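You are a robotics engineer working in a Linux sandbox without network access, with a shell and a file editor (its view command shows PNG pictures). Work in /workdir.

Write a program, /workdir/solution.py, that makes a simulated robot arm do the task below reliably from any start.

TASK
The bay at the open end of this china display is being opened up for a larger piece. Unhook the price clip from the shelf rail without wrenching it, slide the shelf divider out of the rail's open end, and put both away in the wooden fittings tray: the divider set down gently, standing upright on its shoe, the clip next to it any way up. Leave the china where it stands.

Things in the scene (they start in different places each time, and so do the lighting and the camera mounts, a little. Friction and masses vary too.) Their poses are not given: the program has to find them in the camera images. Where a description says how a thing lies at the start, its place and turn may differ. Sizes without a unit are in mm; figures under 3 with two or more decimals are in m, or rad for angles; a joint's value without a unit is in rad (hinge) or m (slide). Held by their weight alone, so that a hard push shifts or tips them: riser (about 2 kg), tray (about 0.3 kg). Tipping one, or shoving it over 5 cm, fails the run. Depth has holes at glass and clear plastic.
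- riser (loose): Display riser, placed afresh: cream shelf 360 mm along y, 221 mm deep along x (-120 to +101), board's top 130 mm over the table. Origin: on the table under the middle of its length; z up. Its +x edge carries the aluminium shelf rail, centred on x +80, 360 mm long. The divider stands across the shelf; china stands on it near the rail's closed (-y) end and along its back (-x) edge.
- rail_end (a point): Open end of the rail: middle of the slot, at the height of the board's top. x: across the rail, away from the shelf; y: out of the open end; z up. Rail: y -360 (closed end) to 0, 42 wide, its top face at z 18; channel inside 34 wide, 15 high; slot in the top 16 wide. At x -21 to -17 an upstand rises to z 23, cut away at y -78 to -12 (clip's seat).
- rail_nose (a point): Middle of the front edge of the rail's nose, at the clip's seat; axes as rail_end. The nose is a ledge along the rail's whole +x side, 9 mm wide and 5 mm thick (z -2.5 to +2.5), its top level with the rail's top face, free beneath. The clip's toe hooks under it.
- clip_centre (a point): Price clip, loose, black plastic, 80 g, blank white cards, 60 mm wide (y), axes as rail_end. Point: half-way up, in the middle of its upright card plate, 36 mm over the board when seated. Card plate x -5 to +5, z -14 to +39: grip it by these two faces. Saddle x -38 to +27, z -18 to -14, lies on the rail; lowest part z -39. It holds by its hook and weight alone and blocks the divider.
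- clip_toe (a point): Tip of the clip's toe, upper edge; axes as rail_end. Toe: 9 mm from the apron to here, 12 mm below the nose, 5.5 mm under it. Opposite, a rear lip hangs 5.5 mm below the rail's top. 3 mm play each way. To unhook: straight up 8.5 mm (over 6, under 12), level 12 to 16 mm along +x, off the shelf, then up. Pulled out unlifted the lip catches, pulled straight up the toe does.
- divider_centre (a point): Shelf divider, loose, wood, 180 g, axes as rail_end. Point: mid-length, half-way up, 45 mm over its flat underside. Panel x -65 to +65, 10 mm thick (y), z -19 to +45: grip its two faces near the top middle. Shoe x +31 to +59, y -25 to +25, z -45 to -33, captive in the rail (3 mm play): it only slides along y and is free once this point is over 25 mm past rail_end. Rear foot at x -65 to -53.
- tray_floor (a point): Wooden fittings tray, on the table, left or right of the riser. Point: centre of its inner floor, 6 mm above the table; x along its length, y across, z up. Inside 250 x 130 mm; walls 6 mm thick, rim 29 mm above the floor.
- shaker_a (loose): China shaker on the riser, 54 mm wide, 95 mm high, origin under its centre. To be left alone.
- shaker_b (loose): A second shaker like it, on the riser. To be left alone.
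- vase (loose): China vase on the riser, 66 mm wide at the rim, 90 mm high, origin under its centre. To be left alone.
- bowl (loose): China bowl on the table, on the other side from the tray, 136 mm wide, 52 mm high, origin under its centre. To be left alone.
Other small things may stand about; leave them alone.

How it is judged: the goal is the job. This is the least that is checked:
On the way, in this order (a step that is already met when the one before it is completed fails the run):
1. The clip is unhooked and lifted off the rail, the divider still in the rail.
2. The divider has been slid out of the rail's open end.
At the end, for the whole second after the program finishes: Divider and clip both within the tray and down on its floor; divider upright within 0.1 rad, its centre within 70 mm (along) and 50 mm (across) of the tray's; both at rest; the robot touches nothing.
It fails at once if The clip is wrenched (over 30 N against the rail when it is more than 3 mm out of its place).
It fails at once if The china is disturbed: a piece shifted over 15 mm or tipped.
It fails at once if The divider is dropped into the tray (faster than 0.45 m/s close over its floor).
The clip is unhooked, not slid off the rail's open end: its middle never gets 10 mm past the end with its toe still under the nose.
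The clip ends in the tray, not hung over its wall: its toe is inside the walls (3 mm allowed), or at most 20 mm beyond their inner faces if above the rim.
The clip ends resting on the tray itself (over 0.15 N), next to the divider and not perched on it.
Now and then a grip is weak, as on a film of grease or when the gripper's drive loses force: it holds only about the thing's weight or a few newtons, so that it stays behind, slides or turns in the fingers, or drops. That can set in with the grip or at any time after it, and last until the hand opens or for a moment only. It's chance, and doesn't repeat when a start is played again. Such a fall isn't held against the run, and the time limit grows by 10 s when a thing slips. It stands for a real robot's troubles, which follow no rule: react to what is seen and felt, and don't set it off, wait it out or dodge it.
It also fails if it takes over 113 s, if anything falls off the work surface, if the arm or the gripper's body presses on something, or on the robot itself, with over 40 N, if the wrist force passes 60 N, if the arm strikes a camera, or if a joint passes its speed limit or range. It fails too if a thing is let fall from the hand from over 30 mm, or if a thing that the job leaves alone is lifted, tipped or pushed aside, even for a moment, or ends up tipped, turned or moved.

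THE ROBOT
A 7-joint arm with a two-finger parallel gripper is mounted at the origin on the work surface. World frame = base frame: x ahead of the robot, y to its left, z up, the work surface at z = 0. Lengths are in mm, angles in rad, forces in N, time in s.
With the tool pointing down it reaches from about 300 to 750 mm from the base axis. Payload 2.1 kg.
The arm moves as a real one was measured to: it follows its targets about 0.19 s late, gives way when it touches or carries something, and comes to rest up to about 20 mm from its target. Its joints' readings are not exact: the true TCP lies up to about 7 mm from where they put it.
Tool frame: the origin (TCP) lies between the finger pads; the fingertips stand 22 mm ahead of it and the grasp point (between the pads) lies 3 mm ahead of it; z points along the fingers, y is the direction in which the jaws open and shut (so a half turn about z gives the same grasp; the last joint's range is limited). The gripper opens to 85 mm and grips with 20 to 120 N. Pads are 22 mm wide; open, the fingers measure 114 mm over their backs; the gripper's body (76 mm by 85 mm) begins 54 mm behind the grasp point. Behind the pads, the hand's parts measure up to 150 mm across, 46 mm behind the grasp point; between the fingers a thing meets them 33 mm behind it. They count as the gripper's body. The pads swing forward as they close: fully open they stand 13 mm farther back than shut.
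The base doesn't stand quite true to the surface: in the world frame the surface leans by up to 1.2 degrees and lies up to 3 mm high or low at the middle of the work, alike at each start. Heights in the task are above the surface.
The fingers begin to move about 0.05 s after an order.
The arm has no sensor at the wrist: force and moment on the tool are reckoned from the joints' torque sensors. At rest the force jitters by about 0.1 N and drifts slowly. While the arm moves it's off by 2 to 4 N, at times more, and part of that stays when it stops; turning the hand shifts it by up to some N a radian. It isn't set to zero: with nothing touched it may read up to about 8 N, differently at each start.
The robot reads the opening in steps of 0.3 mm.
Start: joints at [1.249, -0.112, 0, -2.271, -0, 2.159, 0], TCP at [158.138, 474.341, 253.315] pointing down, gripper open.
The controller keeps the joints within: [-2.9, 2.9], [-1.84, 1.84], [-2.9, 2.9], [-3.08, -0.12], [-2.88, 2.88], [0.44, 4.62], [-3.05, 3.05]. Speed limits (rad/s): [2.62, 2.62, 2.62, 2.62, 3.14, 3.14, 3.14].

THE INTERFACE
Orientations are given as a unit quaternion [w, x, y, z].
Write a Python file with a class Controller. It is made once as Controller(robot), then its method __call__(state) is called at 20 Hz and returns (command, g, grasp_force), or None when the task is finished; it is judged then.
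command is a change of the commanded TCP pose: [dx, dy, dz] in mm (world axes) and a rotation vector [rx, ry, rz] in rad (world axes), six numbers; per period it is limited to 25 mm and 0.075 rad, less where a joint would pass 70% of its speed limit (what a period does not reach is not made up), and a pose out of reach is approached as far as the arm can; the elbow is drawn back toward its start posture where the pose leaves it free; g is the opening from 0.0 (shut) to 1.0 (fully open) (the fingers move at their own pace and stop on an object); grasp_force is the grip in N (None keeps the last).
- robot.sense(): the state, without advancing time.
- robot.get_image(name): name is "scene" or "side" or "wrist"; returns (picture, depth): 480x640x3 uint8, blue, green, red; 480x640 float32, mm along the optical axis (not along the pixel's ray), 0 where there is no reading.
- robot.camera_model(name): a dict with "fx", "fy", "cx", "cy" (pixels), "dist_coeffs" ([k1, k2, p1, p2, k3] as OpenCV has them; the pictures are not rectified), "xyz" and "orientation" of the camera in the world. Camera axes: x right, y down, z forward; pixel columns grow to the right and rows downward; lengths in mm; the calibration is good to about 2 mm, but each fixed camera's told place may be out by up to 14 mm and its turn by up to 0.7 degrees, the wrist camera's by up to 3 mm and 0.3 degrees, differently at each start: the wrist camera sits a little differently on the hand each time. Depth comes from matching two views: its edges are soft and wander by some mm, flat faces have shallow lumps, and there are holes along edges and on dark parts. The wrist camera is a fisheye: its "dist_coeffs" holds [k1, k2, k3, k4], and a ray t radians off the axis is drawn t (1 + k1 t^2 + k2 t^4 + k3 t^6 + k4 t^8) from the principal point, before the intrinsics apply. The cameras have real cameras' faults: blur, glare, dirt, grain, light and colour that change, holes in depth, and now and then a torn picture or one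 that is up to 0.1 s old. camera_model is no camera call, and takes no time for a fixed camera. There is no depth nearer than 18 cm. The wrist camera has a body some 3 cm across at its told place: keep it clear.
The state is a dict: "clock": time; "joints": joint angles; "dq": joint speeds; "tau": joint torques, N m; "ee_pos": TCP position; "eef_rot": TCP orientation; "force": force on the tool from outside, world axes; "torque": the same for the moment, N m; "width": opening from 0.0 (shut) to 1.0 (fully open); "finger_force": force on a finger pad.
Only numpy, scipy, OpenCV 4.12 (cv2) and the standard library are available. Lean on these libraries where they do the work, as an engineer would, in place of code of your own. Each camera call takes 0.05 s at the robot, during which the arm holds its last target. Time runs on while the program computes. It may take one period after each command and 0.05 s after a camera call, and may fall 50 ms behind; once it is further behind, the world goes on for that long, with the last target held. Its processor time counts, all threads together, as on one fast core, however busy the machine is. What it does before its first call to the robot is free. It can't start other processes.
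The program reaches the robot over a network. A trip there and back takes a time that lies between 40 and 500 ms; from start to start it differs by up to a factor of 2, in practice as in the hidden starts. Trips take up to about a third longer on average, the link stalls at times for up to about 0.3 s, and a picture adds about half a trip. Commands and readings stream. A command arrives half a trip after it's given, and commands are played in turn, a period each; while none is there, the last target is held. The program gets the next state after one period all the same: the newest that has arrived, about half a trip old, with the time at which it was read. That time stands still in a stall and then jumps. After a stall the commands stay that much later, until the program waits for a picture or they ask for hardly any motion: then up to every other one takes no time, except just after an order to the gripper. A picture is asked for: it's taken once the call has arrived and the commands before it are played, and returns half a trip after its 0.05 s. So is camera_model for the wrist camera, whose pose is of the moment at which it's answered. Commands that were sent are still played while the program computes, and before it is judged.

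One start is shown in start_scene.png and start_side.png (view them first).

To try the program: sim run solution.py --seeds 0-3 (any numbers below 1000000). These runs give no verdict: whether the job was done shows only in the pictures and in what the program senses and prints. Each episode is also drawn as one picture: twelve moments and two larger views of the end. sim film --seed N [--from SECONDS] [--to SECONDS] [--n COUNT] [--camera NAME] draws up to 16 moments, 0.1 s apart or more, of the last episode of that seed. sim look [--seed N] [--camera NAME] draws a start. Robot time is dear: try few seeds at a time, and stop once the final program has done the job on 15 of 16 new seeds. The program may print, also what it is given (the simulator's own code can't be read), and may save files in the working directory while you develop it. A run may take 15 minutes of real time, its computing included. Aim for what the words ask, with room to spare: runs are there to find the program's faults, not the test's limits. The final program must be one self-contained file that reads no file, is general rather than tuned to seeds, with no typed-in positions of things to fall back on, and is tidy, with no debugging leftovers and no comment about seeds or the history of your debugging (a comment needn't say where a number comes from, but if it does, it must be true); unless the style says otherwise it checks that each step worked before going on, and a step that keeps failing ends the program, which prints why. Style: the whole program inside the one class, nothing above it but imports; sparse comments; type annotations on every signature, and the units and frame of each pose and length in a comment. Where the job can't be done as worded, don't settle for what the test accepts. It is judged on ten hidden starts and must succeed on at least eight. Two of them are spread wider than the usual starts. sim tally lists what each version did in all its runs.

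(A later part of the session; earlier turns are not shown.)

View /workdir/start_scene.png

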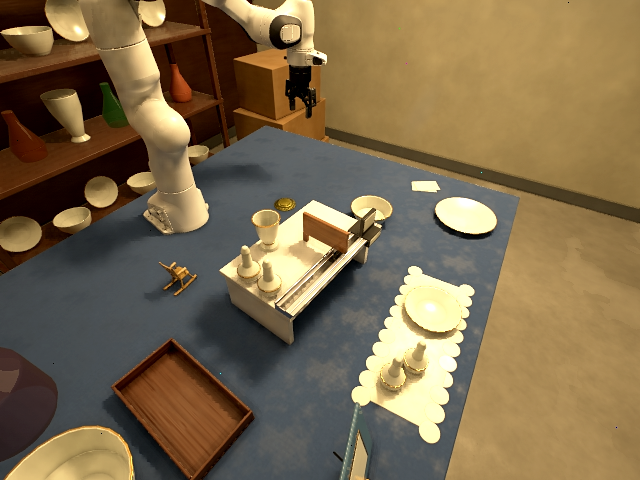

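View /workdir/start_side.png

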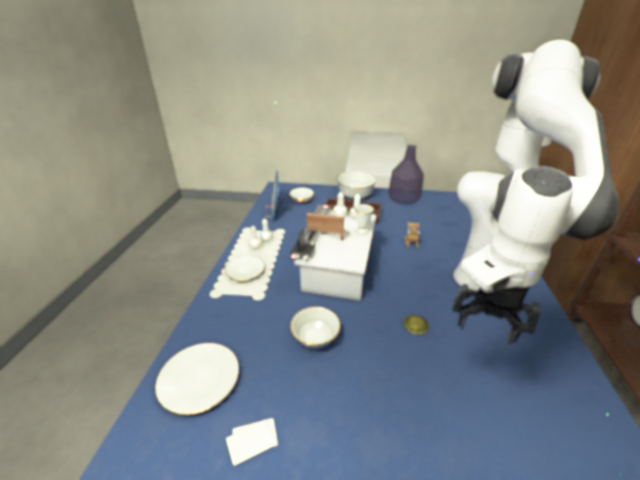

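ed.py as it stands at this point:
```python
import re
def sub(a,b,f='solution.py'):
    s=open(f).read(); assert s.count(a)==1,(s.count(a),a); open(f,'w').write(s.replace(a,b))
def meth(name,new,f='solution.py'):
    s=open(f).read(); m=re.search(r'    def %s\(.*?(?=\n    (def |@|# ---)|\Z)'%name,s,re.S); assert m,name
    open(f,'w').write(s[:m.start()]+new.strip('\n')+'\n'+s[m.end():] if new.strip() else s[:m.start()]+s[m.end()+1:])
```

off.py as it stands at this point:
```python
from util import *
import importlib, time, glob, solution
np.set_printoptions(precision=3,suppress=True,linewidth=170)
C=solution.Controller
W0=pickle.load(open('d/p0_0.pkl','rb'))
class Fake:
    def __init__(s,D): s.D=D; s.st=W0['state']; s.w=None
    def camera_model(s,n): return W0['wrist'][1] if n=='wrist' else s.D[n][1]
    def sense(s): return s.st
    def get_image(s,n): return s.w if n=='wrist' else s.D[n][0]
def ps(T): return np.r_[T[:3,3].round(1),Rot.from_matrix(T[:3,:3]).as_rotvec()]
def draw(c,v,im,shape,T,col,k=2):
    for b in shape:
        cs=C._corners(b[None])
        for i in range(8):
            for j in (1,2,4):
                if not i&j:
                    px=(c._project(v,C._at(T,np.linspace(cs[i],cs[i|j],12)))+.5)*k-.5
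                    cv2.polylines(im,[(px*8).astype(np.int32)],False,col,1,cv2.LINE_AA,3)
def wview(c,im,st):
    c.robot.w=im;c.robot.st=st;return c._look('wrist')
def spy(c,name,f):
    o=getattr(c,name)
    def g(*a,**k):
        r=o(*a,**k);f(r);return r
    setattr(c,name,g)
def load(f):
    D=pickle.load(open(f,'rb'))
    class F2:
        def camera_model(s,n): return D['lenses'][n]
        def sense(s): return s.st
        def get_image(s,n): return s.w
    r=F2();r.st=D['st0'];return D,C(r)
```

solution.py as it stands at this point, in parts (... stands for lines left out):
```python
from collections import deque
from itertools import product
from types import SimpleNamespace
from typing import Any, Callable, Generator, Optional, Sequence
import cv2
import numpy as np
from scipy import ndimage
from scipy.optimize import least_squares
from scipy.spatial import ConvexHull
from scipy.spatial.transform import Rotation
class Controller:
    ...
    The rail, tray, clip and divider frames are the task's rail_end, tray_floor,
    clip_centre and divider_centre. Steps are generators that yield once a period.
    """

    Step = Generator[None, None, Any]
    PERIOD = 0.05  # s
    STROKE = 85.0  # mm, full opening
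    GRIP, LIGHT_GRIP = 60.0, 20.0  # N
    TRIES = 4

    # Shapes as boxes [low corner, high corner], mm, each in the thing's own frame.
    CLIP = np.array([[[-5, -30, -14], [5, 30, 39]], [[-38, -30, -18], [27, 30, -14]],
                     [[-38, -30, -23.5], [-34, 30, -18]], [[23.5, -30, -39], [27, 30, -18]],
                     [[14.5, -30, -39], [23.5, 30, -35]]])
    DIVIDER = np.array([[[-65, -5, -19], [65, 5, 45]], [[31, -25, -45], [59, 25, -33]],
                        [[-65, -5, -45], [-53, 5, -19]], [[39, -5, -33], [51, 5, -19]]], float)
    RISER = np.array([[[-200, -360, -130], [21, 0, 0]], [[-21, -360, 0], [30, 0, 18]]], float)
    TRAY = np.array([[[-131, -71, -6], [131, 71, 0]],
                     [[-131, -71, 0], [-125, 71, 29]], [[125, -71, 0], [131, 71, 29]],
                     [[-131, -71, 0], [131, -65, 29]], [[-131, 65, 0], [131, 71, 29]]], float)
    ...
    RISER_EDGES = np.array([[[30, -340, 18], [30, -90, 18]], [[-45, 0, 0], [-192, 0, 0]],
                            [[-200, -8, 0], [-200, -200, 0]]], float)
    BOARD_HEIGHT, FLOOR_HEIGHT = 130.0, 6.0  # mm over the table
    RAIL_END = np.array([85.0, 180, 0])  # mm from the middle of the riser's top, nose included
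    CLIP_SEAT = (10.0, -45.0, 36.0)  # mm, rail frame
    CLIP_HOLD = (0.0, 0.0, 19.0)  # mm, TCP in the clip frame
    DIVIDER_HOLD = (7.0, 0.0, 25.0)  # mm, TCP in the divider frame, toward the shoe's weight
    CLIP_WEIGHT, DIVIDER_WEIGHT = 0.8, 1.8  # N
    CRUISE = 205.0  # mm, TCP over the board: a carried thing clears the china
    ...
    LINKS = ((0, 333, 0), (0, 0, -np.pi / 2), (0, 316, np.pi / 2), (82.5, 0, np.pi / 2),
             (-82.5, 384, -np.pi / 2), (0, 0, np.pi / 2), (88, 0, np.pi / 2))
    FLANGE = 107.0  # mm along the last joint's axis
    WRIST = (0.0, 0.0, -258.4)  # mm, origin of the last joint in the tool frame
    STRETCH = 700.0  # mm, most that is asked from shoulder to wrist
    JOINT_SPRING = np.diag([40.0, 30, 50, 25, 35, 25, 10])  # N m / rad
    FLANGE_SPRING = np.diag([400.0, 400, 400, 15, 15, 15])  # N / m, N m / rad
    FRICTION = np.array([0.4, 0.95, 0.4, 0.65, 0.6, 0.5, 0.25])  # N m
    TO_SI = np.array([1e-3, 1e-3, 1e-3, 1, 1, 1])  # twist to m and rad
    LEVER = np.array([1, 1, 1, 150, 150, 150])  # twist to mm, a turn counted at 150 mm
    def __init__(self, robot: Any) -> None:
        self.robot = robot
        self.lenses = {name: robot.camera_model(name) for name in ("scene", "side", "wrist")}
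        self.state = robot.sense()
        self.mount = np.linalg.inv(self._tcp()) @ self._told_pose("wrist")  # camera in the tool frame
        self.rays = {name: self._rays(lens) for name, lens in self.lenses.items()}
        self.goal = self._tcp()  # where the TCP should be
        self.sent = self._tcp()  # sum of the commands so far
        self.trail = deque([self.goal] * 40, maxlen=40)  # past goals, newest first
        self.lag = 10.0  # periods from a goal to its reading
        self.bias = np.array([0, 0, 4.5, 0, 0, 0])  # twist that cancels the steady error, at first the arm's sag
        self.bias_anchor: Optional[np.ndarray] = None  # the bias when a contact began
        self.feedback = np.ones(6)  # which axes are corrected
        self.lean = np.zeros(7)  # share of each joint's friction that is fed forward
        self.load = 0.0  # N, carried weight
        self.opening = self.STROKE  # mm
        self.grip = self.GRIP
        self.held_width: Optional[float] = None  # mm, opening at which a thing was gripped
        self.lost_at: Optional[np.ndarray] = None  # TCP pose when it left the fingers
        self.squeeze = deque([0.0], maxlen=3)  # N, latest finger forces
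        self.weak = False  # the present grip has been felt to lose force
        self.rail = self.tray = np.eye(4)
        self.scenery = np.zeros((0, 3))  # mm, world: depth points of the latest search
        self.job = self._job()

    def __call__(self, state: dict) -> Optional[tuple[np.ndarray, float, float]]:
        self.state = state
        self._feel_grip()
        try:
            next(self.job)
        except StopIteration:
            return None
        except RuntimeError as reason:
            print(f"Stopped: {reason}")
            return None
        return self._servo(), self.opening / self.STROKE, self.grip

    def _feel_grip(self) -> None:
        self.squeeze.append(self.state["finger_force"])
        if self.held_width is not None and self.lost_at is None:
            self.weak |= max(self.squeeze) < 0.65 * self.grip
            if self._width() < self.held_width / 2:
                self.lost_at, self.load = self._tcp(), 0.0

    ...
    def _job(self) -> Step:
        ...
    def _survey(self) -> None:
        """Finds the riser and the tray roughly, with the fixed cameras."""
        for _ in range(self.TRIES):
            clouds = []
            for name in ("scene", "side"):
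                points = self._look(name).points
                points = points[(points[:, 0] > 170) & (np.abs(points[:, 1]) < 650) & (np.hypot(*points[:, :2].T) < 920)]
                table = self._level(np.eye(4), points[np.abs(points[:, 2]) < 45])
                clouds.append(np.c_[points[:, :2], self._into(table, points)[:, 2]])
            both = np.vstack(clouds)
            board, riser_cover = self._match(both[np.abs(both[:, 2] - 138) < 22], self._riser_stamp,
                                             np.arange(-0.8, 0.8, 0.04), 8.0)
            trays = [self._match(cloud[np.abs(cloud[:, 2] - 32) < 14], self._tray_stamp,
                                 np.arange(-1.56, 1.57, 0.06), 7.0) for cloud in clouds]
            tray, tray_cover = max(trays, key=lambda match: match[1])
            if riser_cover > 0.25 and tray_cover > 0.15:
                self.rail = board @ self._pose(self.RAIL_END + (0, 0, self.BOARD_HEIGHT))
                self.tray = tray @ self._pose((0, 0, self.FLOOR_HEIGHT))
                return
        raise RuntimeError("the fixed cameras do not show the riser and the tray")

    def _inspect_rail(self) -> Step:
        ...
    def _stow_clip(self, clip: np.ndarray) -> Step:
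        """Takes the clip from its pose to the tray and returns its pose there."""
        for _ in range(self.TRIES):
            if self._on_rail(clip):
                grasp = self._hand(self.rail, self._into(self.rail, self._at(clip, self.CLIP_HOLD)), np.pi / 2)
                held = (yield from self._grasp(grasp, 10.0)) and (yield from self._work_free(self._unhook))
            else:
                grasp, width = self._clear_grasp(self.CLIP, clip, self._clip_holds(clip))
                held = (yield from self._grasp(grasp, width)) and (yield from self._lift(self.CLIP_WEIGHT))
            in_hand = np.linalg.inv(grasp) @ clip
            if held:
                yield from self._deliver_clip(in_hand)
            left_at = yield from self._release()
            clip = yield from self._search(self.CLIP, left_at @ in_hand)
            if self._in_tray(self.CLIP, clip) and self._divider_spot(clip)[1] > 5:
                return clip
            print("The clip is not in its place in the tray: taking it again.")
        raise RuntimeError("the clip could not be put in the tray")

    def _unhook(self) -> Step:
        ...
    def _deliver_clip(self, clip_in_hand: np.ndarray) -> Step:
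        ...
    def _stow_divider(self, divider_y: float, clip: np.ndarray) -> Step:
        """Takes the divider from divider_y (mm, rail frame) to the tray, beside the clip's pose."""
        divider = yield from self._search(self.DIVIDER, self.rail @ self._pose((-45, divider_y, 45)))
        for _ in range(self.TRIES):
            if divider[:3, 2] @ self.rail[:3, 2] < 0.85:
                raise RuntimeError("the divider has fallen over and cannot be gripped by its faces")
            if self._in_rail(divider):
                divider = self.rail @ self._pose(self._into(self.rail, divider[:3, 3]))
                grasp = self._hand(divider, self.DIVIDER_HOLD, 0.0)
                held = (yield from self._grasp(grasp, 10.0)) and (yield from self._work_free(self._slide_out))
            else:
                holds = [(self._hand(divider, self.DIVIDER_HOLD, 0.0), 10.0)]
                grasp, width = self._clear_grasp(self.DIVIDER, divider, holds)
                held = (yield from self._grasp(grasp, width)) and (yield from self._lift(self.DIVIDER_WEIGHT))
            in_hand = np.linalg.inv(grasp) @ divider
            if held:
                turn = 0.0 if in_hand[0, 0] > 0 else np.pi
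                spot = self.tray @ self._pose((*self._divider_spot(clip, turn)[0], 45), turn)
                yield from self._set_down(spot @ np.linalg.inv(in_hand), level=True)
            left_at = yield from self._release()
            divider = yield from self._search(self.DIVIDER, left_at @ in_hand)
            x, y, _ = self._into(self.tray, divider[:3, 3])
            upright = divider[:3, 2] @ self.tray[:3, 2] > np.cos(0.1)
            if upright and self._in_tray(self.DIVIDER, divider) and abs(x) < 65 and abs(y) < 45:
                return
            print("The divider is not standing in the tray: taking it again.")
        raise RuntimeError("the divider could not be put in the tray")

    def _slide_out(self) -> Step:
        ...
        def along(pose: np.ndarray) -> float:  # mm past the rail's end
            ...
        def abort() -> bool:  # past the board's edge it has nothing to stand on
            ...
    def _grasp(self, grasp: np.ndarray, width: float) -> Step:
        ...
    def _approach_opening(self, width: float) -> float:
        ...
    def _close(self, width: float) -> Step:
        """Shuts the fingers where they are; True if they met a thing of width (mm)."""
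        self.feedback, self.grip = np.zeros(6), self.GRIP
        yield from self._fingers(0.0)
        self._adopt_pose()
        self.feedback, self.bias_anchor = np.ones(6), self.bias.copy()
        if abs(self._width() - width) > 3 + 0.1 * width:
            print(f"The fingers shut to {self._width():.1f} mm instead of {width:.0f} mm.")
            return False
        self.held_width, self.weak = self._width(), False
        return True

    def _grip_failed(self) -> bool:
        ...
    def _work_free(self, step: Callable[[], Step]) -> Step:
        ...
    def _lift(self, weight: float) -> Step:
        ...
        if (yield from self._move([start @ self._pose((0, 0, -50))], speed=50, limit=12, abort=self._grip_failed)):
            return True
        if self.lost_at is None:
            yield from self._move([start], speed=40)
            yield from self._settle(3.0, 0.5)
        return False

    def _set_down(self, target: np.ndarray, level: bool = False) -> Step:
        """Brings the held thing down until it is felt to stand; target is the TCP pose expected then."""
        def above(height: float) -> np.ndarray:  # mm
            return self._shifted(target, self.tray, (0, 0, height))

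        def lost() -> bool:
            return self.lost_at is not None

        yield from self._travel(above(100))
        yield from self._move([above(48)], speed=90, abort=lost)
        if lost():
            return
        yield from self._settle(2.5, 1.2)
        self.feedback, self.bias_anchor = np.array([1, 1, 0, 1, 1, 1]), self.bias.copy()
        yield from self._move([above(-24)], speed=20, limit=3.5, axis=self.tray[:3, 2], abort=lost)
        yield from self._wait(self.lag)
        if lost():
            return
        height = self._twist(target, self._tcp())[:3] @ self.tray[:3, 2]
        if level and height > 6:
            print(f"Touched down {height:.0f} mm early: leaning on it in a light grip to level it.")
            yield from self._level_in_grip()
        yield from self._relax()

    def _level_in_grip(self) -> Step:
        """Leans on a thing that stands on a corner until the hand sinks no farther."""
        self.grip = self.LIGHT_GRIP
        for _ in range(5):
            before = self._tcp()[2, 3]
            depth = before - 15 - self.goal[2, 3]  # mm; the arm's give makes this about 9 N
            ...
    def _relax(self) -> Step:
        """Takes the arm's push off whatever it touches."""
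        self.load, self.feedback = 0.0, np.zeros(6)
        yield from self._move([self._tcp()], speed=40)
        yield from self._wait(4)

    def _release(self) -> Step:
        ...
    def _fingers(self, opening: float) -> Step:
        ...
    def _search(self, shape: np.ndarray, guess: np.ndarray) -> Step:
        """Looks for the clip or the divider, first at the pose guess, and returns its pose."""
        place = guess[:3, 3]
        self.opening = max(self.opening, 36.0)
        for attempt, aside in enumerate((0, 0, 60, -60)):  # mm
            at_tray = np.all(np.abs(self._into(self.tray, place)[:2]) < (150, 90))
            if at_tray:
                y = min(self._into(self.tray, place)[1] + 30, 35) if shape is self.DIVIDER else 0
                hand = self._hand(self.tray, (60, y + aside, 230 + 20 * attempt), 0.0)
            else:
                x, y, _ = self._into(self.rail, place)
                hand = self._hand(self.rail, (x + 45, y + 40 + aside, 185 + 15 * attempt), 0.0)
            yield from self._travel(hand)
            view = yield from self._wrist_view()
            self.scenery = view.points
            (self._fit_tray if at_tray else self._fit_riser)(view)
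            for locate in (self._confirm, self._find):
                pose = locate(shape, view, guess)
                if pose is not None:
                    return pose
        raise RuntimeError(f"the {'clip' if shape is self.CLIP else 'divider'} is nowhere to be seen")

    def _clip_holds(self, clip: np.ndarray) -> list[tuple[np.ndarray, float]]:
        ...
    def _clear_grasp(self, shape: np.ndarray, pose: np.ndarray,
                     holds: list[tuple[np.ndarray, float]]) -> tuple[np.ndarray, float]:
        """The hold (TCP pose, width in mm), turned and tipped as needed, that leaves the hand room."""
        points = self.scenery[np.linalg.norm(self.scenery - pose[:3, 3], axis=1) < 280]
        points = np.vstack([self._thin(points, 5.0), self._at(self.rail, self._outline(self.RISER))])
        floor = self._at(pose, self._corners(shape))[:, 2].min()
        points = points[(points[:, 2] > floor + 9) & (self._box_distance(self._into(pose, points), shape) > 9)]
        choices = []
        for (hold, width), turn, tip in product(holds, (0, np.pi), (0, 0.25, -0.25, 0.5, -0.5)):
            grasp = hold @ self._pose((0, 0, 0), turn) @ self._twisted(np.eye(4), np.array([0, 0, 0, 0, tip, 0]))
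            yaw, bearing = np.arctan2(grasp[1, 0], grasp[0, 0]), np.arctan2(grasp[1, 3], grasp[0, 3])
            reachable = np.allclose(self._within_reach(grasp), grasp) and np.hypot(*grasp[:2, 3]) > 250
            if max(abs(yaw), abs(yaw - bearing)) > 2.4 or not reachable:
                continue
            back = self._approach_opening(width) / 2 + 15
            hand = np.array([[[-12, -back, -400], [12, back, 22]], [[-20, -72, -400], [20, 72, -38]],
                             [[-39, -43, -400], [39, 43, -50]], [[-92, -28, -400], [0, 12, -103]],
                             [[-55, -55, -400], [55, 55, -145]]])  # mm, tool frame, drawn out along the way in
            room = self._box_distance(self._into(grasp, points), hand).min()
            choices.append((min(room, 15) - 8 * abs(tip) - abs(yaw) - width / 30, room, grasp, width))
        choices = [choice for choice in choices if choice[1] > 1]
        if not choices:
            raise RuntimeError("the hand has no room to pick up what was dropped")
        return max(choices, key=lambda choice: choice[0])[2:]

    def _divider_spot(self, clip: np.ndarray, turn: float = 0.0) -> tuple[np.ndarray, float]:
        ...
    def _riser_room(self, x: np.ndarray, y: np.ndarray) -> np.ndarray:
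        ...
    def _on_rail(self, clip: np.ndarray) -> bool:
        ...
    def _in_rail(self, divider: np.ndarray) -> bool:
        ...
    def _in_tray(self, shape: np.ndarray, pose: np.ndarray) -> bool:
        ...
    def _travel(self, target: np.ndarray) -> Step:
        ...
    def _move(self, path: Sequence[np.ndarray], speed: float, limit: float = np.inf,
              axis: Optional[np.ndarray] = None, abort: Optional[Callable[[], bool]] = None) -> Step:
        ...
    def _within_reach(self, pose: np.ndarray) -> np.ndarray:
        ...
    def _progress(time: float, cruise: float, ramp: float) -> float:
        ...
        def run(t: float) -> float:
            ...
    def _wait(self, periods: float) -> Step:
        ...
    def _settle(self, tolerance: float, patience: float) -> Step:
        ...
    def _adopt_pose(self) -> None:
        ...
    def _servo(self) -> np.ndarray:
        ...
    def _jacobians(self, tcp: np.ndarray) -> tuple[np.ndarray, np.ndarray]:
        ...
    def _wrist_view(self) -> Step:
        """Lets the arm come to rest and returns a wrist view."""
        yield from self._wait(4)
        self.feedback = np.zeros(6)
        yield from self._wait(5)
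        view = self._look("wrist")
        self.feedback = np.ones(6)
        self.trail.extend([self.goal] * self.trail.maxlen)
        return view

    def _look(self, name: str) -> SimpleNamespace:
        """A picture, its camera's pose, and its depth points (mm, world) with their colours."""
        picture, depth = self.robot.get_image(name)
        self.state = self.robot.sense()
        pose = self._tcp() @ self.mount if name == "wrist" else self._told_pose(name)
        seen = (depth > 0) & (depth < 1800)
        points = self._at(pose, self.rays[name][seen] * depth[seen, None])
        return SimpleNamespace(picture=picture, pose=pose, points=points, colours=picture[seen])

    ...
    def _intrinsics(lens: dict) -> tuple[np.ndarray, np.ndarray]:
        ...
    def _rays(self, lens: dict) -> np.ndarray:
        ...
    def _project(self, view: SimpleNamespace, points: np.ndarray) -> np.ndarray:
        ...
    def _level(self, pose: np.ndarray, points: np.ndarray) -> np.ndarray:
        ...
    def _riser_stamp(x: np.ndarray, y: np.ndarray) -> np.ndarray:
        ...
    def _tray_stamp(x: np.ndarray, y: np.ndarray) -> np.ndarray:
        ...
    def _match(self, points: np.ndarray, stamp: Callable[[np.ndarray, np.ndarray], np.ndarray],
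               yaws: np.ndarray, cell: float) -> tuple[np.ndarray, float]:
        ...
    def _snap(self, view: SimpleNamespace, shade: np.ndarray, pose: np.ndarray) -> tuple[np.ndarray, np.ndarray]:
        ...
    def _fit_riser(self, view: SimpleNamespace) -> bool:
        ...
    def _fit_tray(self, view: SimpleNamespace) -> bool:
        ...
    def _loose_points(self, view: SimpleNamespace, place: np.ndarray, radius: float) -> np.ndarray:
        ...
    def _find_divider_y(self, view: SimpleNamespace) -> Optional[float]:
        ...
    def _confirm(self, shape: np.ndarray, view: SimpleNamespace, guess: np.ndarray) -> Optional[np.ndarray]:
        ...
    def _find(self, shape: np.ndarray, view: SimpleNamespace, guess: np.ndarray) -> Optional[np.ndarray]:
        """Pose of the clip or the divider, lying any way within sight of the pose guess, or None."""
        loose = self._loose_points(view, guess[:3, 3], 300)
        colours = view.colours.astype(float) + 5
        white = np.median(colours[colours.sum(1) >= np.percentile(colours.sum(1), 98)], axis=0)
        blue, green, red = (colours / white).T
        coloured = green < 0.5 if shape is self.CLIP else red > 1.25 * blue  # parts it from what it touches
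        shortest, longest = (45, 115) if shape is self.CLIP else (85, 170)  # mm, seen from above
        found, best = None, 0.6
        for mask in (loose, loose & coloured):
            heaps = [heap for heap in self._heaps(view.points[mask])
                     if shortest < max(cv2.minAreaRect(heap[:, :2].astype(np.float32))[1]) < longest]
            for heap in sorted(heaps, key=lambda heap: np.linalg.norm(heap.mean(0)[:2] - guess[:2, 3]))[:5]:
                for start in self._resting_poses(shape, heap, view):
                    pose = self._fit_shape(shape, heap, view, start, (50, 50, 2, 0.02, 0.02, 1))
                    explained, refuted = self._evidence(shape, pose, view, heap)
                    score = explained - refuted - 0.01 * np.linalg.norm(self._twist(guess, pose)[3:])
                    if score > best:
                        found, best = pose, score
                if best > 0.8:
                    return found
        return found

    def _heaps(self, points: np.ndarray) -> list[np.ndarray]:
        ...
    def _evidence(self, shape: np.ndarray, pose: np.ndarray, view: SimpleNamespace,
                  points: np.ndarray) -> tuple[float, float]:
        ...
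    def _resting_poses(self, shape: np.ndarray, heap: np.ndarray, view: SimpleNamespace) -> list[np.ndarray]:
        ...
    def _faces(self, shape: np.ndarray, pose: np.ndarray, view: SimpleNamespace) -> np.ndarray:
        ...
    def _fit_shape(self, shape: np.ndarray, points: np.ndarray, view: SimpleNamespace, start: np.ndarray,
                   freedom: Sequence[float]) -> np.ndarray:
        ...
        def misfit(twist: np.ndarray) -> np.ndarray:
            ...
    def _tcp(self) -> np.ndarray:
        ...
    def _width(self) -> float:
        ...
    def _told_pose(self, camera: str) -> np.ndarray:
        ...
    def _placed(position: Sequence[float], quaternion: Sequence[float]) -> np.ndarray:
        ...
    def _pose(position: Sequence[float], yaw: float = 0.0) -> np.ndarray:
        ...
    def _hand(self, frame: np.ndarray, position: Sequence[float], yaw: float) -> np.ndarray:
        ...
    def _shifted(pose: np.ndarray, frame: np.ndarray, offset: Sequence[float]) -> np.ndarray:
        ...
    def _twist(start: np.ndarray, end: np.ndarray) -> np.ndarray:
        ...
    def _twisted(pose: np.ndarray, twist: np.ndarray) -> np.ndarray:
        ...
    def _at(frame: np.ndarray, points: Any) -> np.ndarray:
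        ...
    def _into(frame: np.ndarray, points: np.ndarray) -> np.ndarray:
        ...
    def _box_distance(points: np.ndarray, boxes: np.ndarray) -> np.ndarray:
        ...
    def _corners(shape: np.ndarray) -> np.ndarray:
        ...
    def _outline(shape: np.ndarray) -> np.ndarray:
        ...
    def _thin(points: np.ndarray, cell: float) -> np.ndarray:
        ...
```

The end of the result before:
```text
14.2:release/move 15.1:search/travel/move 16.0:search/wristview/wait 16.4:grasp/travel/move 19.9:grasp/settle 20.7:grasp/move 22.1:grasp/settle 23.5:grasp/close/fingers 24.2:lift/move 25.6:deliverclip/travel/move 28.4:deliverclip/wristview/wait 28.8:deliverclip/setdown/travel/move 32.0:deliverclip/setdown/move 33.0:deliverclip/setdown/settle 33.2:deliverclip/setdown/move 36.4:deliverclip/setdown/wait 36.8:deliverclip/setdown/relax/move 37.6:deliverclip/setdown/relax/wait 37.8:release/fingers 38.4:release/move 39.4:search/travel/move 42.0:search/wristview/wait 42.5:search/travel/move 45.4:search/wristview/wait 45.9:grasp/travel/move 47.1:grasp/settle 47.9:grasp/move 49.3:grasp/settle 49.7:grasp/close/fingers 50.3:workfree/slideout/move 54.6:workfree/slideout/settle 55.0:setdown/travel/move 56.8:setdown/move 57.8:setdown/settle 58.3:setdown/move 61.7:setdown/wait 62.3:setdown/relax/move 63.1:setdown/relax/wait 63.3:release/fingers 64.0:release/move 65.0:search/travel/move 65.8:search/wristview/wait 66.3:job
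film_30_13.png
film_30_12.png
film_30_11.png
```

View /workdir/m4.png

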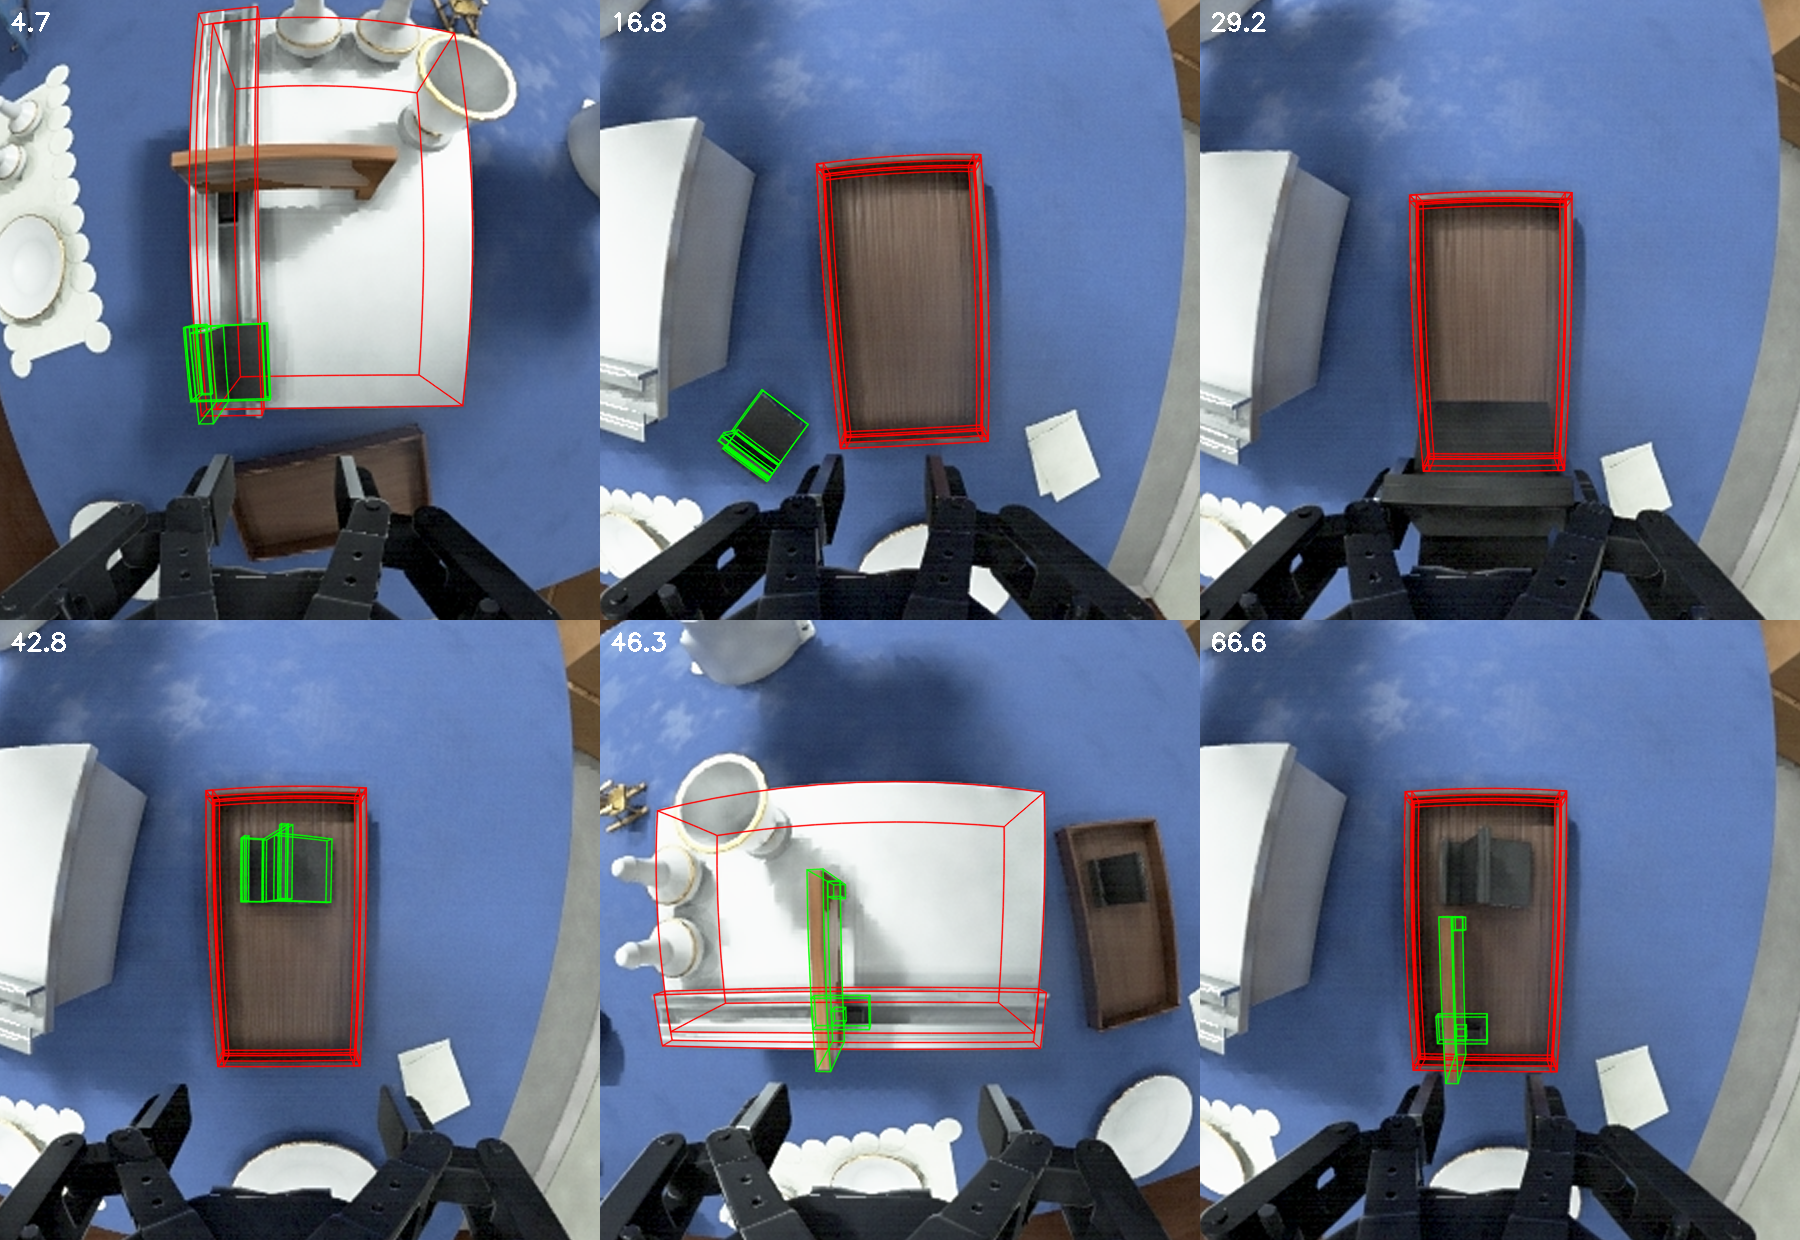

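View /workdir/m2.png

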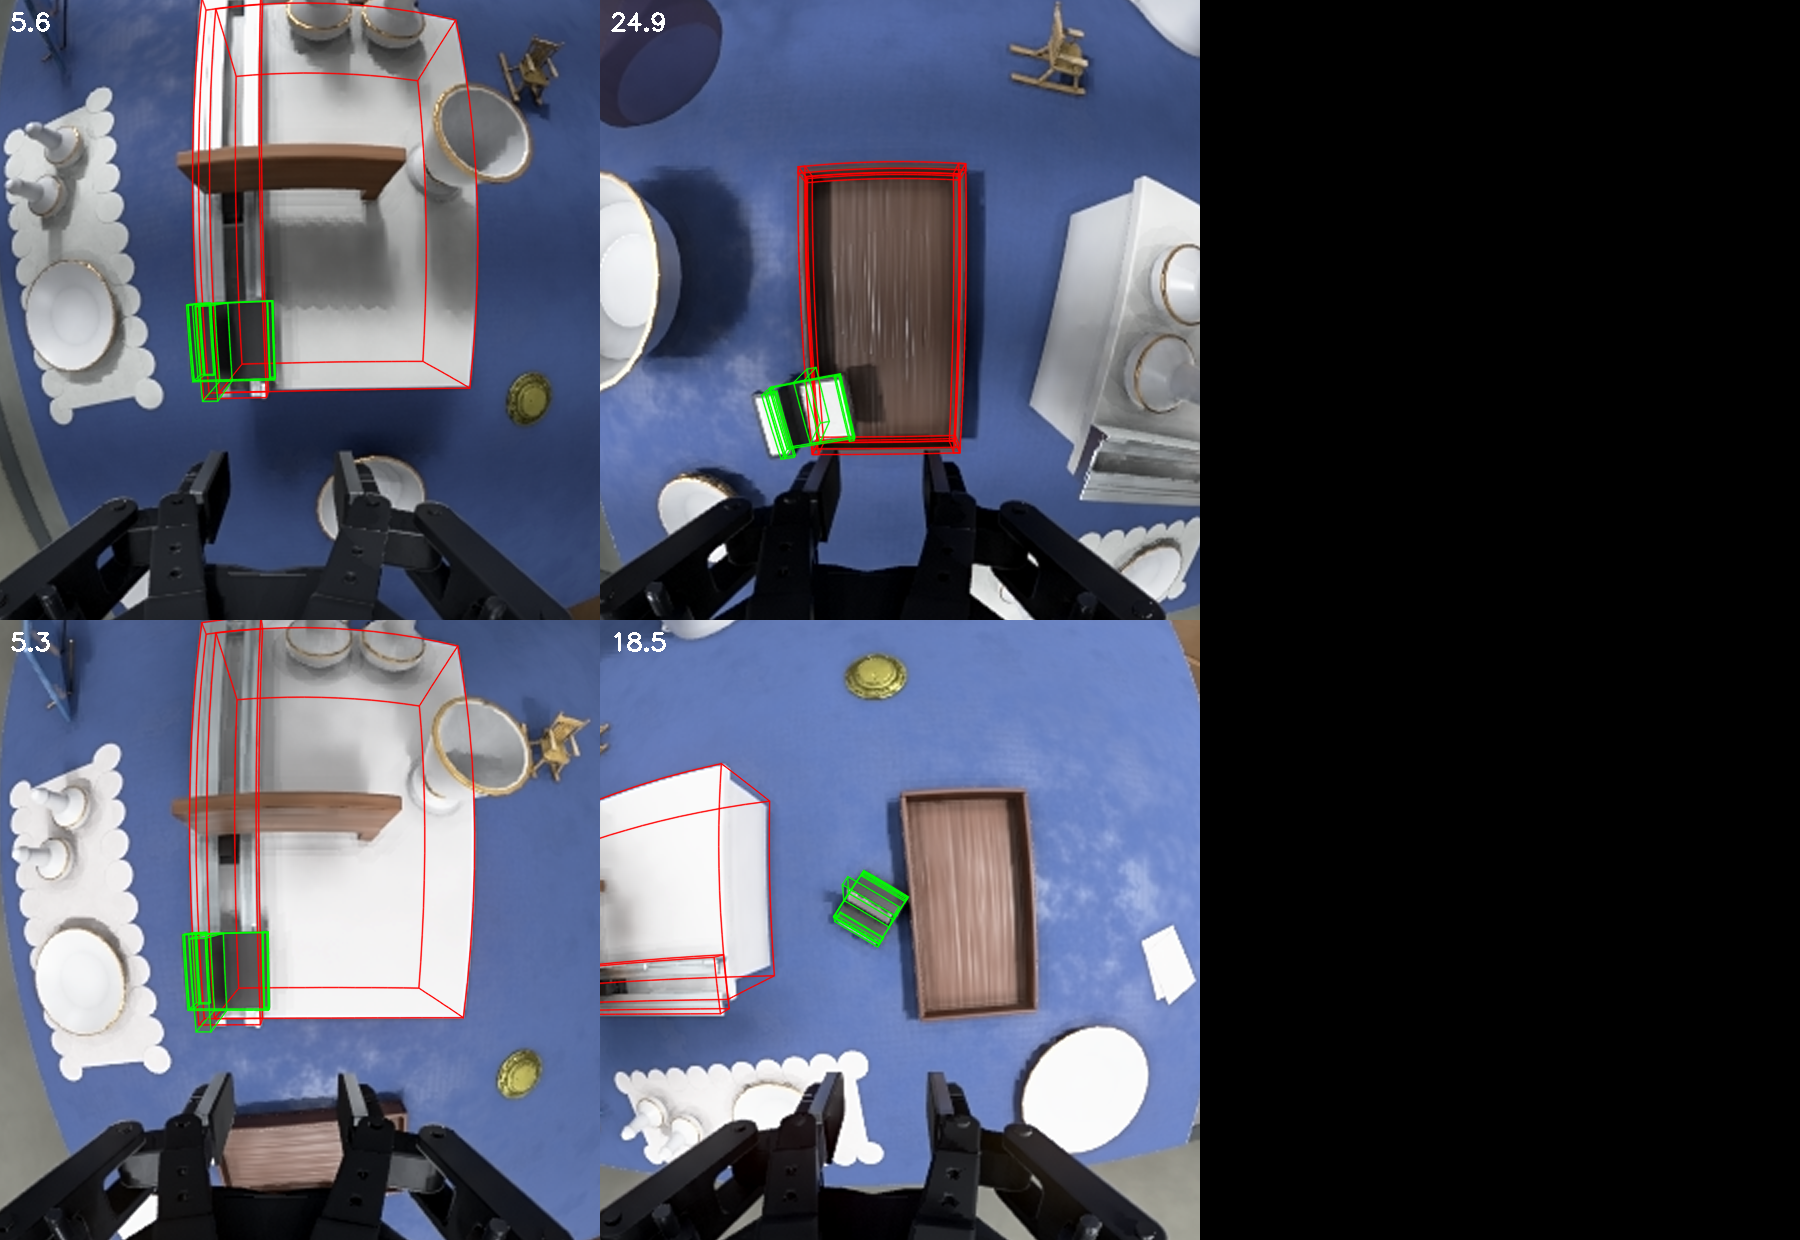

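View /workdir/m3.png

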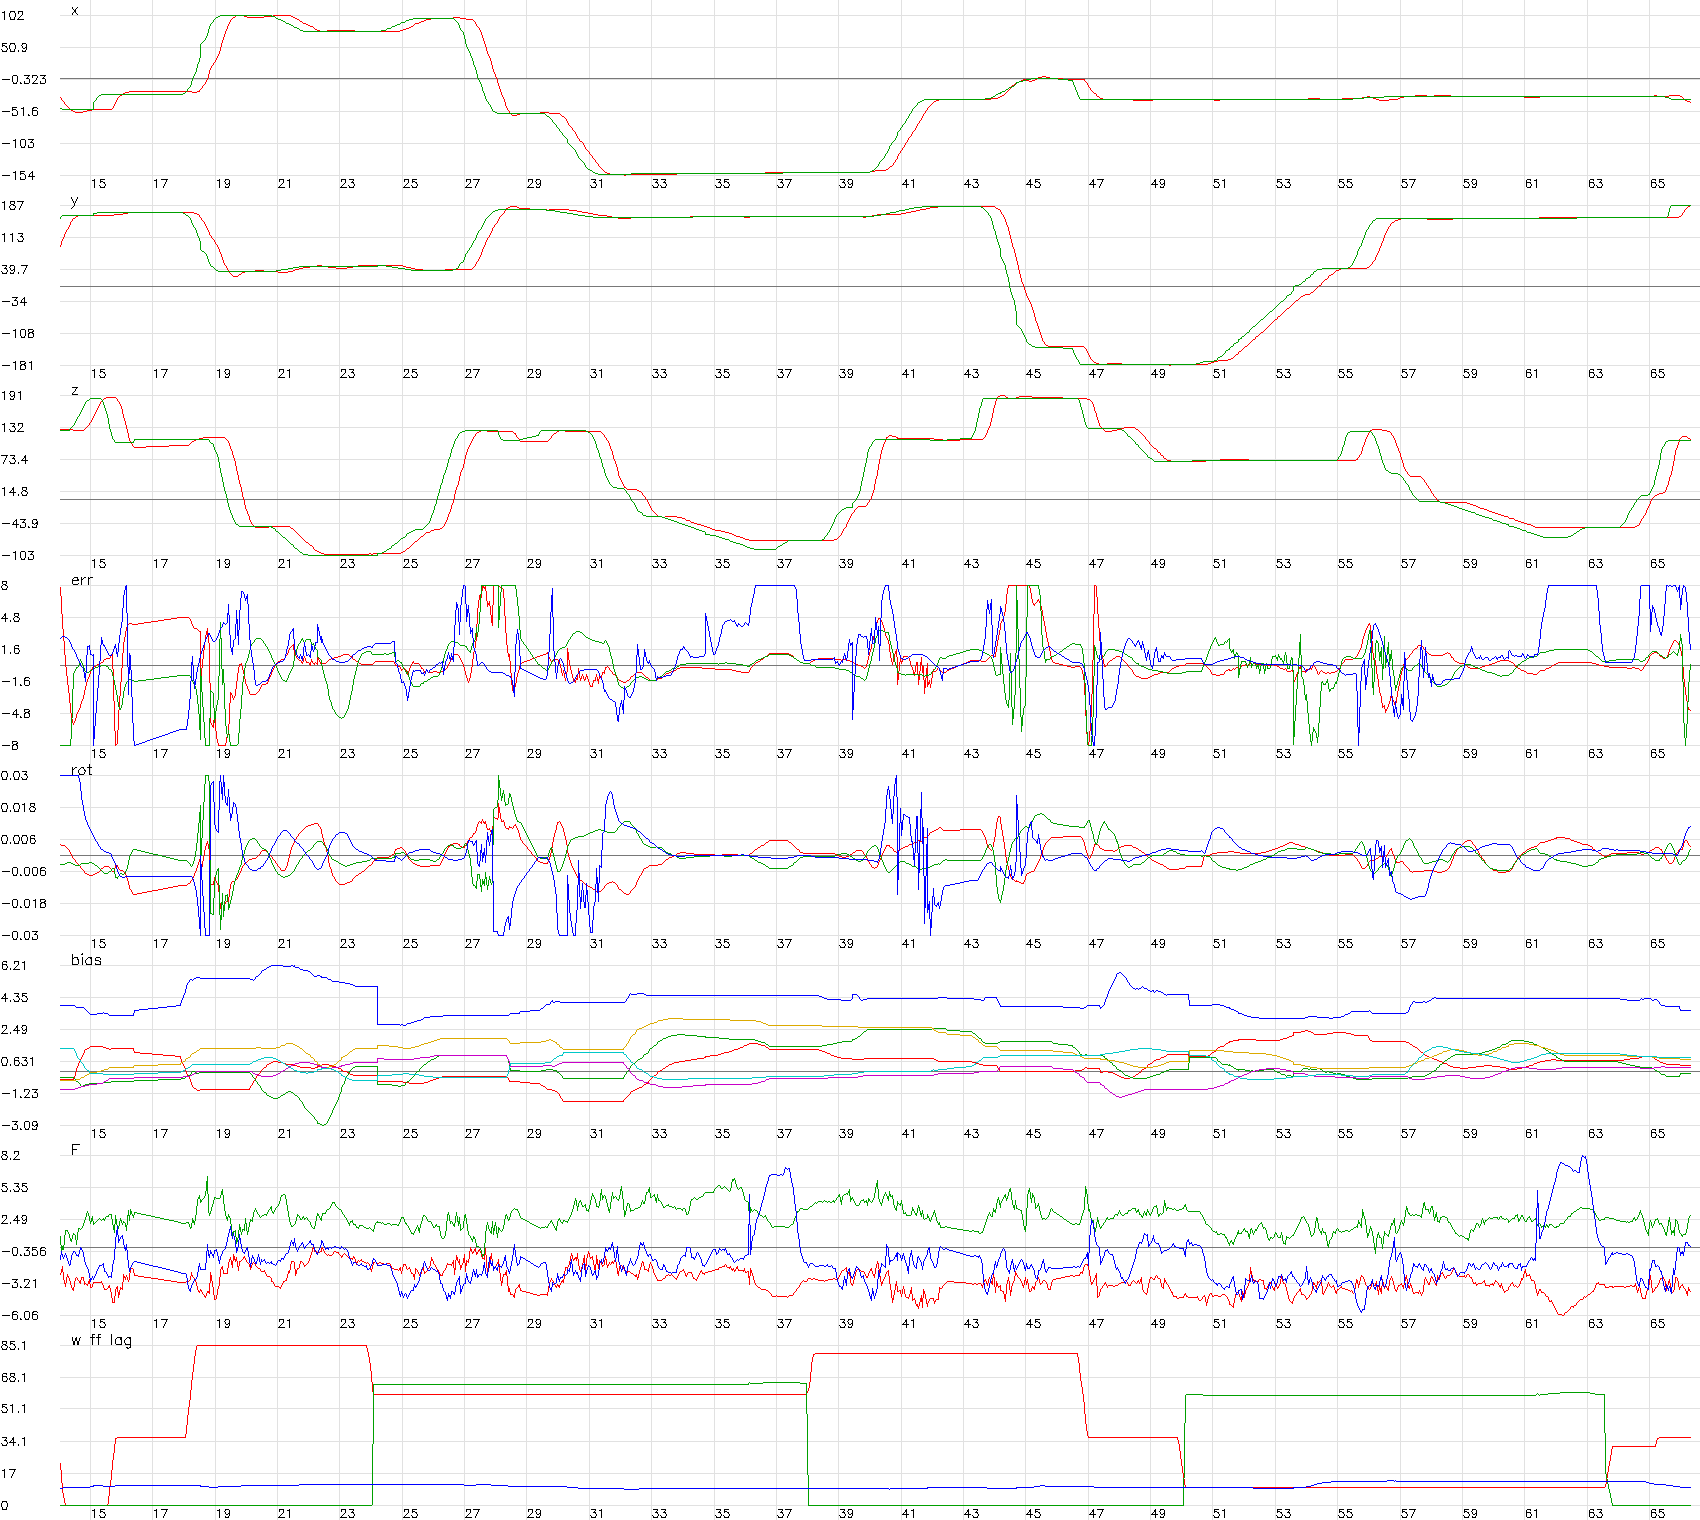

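```bash
cd /workdir; cat > e5.py <<'E'
from ed import *
meth('_level_in_grip','')
sub("""        height = self._twist(target, self._tcp())[:3] @ self.tray[:3, 2]
        if level and height > 6:
            print(f"Touched down {height:.0f} mm early: leaning on it in a light grip to level it.")
            yield from self._level_in_grip()
        yield from self._relax()
""","""        self.load, self.feedback = 0.0, np.zeros(6)
        yield from self._move([self._tcp()], speed=40)  # takes the arm's push off it
        yield from self._wait(4)
""")
meth('_relax','')
sub(", level: bool = False","");sub(", level=True","")
sub("GRIP, LIGHT_GRIP = 60.0, 20.0  # N","GRIP = 60.0  # N")
sub("        self.grip = self.GRIP\n","");sub("self.STROKE, self.grip","self.STROKE, self.GRIP");sub("0.65 * self.grip","0.65 * self.GRIP")
sub("self.feedback, self.grip = np.zeros(6), self.GRIP","self.feedback = np.zeros(6)")
sub("""        yield from self._move([above(-24)], speed=20, limit=3.5, axis=self.tray[:3, 2], abort=lost)
        yield from self._wait(self.lag)
        if lost():
            return
""","""        for _ in range(self.TRIES):
            yield from self._move([above(-24)], speed=20, limit=3.5, axis=self.tray[:3, 2], abort=lost)
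            yield from self._wait(self.lag + 2)
            if lost():
                return
            if self._twist(self.goal, self._tcp())[:3] @ self.tray[:3, 2] > 6:  # the hand is being held up
                break
        else:
            raise RuntimeError("the tray's floor was not felt")
""")
sub("""        return SimpleNamespace(picture=picture, pose=pose, points=points, colours=picture[seen])""",
"""        sharp = cv2.morphologyEx(depth, cv2.MORPH_GRADIENT, np.ones((3, 3), np.uint8)) < 10  # mm
        return SimpleNamespace(picture=picture, pose=pose, points=points, colours=picture[seen], sharp=sharp[seen])""")
sub("its depth points (mm, world) with their colours.","its depth points (mm, world): their colours, and which are off edges.")
sub("self.scenery = view.points\n","self.scenery = view.points[view.sharp]\n")
sub("""        points = np.vstack([self._thin(points, 5.0), self._at(self.rail, self._outline(self.RISER))])
        floor = self._at(pose, self._corners(shape))[:, 2].min()
        points = points[(points[:, 2] > floor + 9) & (self._box_distance(self._into(pose, points), shape) > 9)]
        choices = []
        for (hold, width), turn, tip in product(holds, (0, np.pi), (0, 0.25, -0.25, 0.5, -0.5)):
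            grasp = hold @ self._pose((0, 0, 0), turn) @ self._twisted(np.eye(4), np.array([0, 0, 0, 0, tip, 0]))
""","""        points = np.vstack([self._thin(points, 5.0), self._at(self.rail, self._outline(self.RISER[1:])),
                            self._at(self.tray, self._outline(self.TRAY[1:]))])
        body = self._at(pose, self._outline(shape))
        points = points[(points[:, 2] > body[:, 2].min() + 9) & (self._box_distance(self._into(pose, points), shape) > 9)]
        choices = []
        for (hold, width), turn, tip, aside, lift in product(holds, (0, np.pi), (0, 0.25, -0.25, 0.5, -0.5),
                                                             (0, 14, -14), (0, 12, 24)):
            grasp = hold @ self._pose((0, 0, 0), turn) @ self._twisted(np.eye(4), np.array([aside, 0, -lift, 0, tip, 0]))
            x, y, z = self._into(grasp, body).T
            if ((np.abs(x) < 9) & (np.abs(y) < width / 2 + 6) & (z < 12)).sum() < 4 or z.min() < -32:
                continue  # too little of it between the pads, or it would meet the palm
""")
sub("min(room, 15) - 8 * abs(tip) - abs(yaw) - width / 30, room","min(room, 15) - 8 * abs(tip) - abs(yaw) - width / 30 - (abs(aside) + lift) / 4,\n                            room")
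sub("(50, 50, 2, 0.02, 0.02, 1))","(50, 50, 4, 0.06, 0.06, 1))")
E
python3 e5.py; cat > t4.py <<'E'
from off import *
import sys
out=[]
for f in sys.argv[1:]:
    D,c=load(f);w=[w for w in D['w'] if w['name']=='wrist'][1]
    v=wview(c,w['im'],w['st']);c.rail,c.tray=w['rail'],w['tray'];print(c._fit_tray(v));c.scenery=v.points[v.sharp]
    ev=[];spy(c,'_evidence',lambda r:ev.append(np.round(r,2).tolist()))
    T=c._find(c.CLIP,v,w['guess']);print(ps(np.linalg.inv(c.tray)@T),ev)
    o=cv2.resize(v.picture,None,fx=4,fy=4,interpolation=cv2.INTER_CUBIC);o0=o.copy();draw(c,v,o,c.CLIP,T,(0,255,0),4)
    t=time.process_time()
    try:
        g,wd=c._clear_grasp(c.CLIP,T,c._clip_holds(T));print(ps(np.linalg.inv(c.tray)@g@np.diag([1,-1,-1,1])),wd,time.process_time()-t)
        b=c._approach_opening(wd)/2
        draw(c,v,o,np.array([[[-11,b,-10],[11,b+10,22]],[[-11,-b-10,-10],[11,-b,22]]]),g,(0,0,255),4)
    except RuntimeError as e: print(e)
    u=(c._project(v,T[:3,3][None])[0]*4).astype(int);out.append(np.vstack([k[u[1]-220:u[1]+220,u[0]-220:u[0]+220] for k in (o,o0)]))
cv2.imwrite('m.png',np.hstack(out))
E
OMP_NUM_THREADS=1 python3 t4.py d/r_9058783252.pkl d/r_8986600324.pkl d/r_8975886190.pkl
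```

View /workdir/m.png

```text
True
[ 122.9   -155.8     12.4     -2.194    0.827    1.451] [[0.7, 0.26], [0.7, 0.26], [0.86, 0.13], [0.77, 0.23], [0.74, 0.46], [0.76, 0.25], [0.78, 0.4], [0.88, 0.09], [0.7, 0.26], [0.7, 0.26], [0.86, 0.13], [0.77, 0.23], [0.74, 0.46], [0.76, 0.25], [0.78, 0.4], [0.88, 0.09]]
[ 127.1   -159.5     32.3      0.09     0.239   -0.713] 60.0 0.06009057800000006
True
[ 86.2   -70.5    21.8     2.381  -2.017  -0.012] [[0.8, 0.01], [0.8, 0.01], [0.52, 0.43], [0.51, 0.43], [0.8, 0.02], [0.52, 0.44], [0.51, 0.41], [0.8, 0.02], [0.46, 0.59], [0.5, 0.6], [0.5, 0.6], [0.46, 0.59], [0.44, 0.56], [0.45, 0.62], [0.43, 0.63], [0.43, 0.56], [0.61, 0.01], [0.62, 0.32], [0.62, 0.32], [0.61, 0.01], [0.72, 0.01], [0.61, 0.3], [0.41, 0.06], [0.72, 0.01]]
[ 88.6   -84.2    51.8    -0.351  -0.414  -1.374] 60.0 0.09074911100000005
True
[  -6.    -116.3     27.9     -0.08    -0.284   -0.638] [[0.93, 0.04], [0.93, 0.04], [0.93, 0.04], [0.93, 0.04], [0.6, 0.28], [0.61, 0.29], [0.93, 0.04], [0.61, 0.29]]
[ -10.6   -113.3     46.1     -0.      -0.       0.926] 10.0 0.09592146000000046
```

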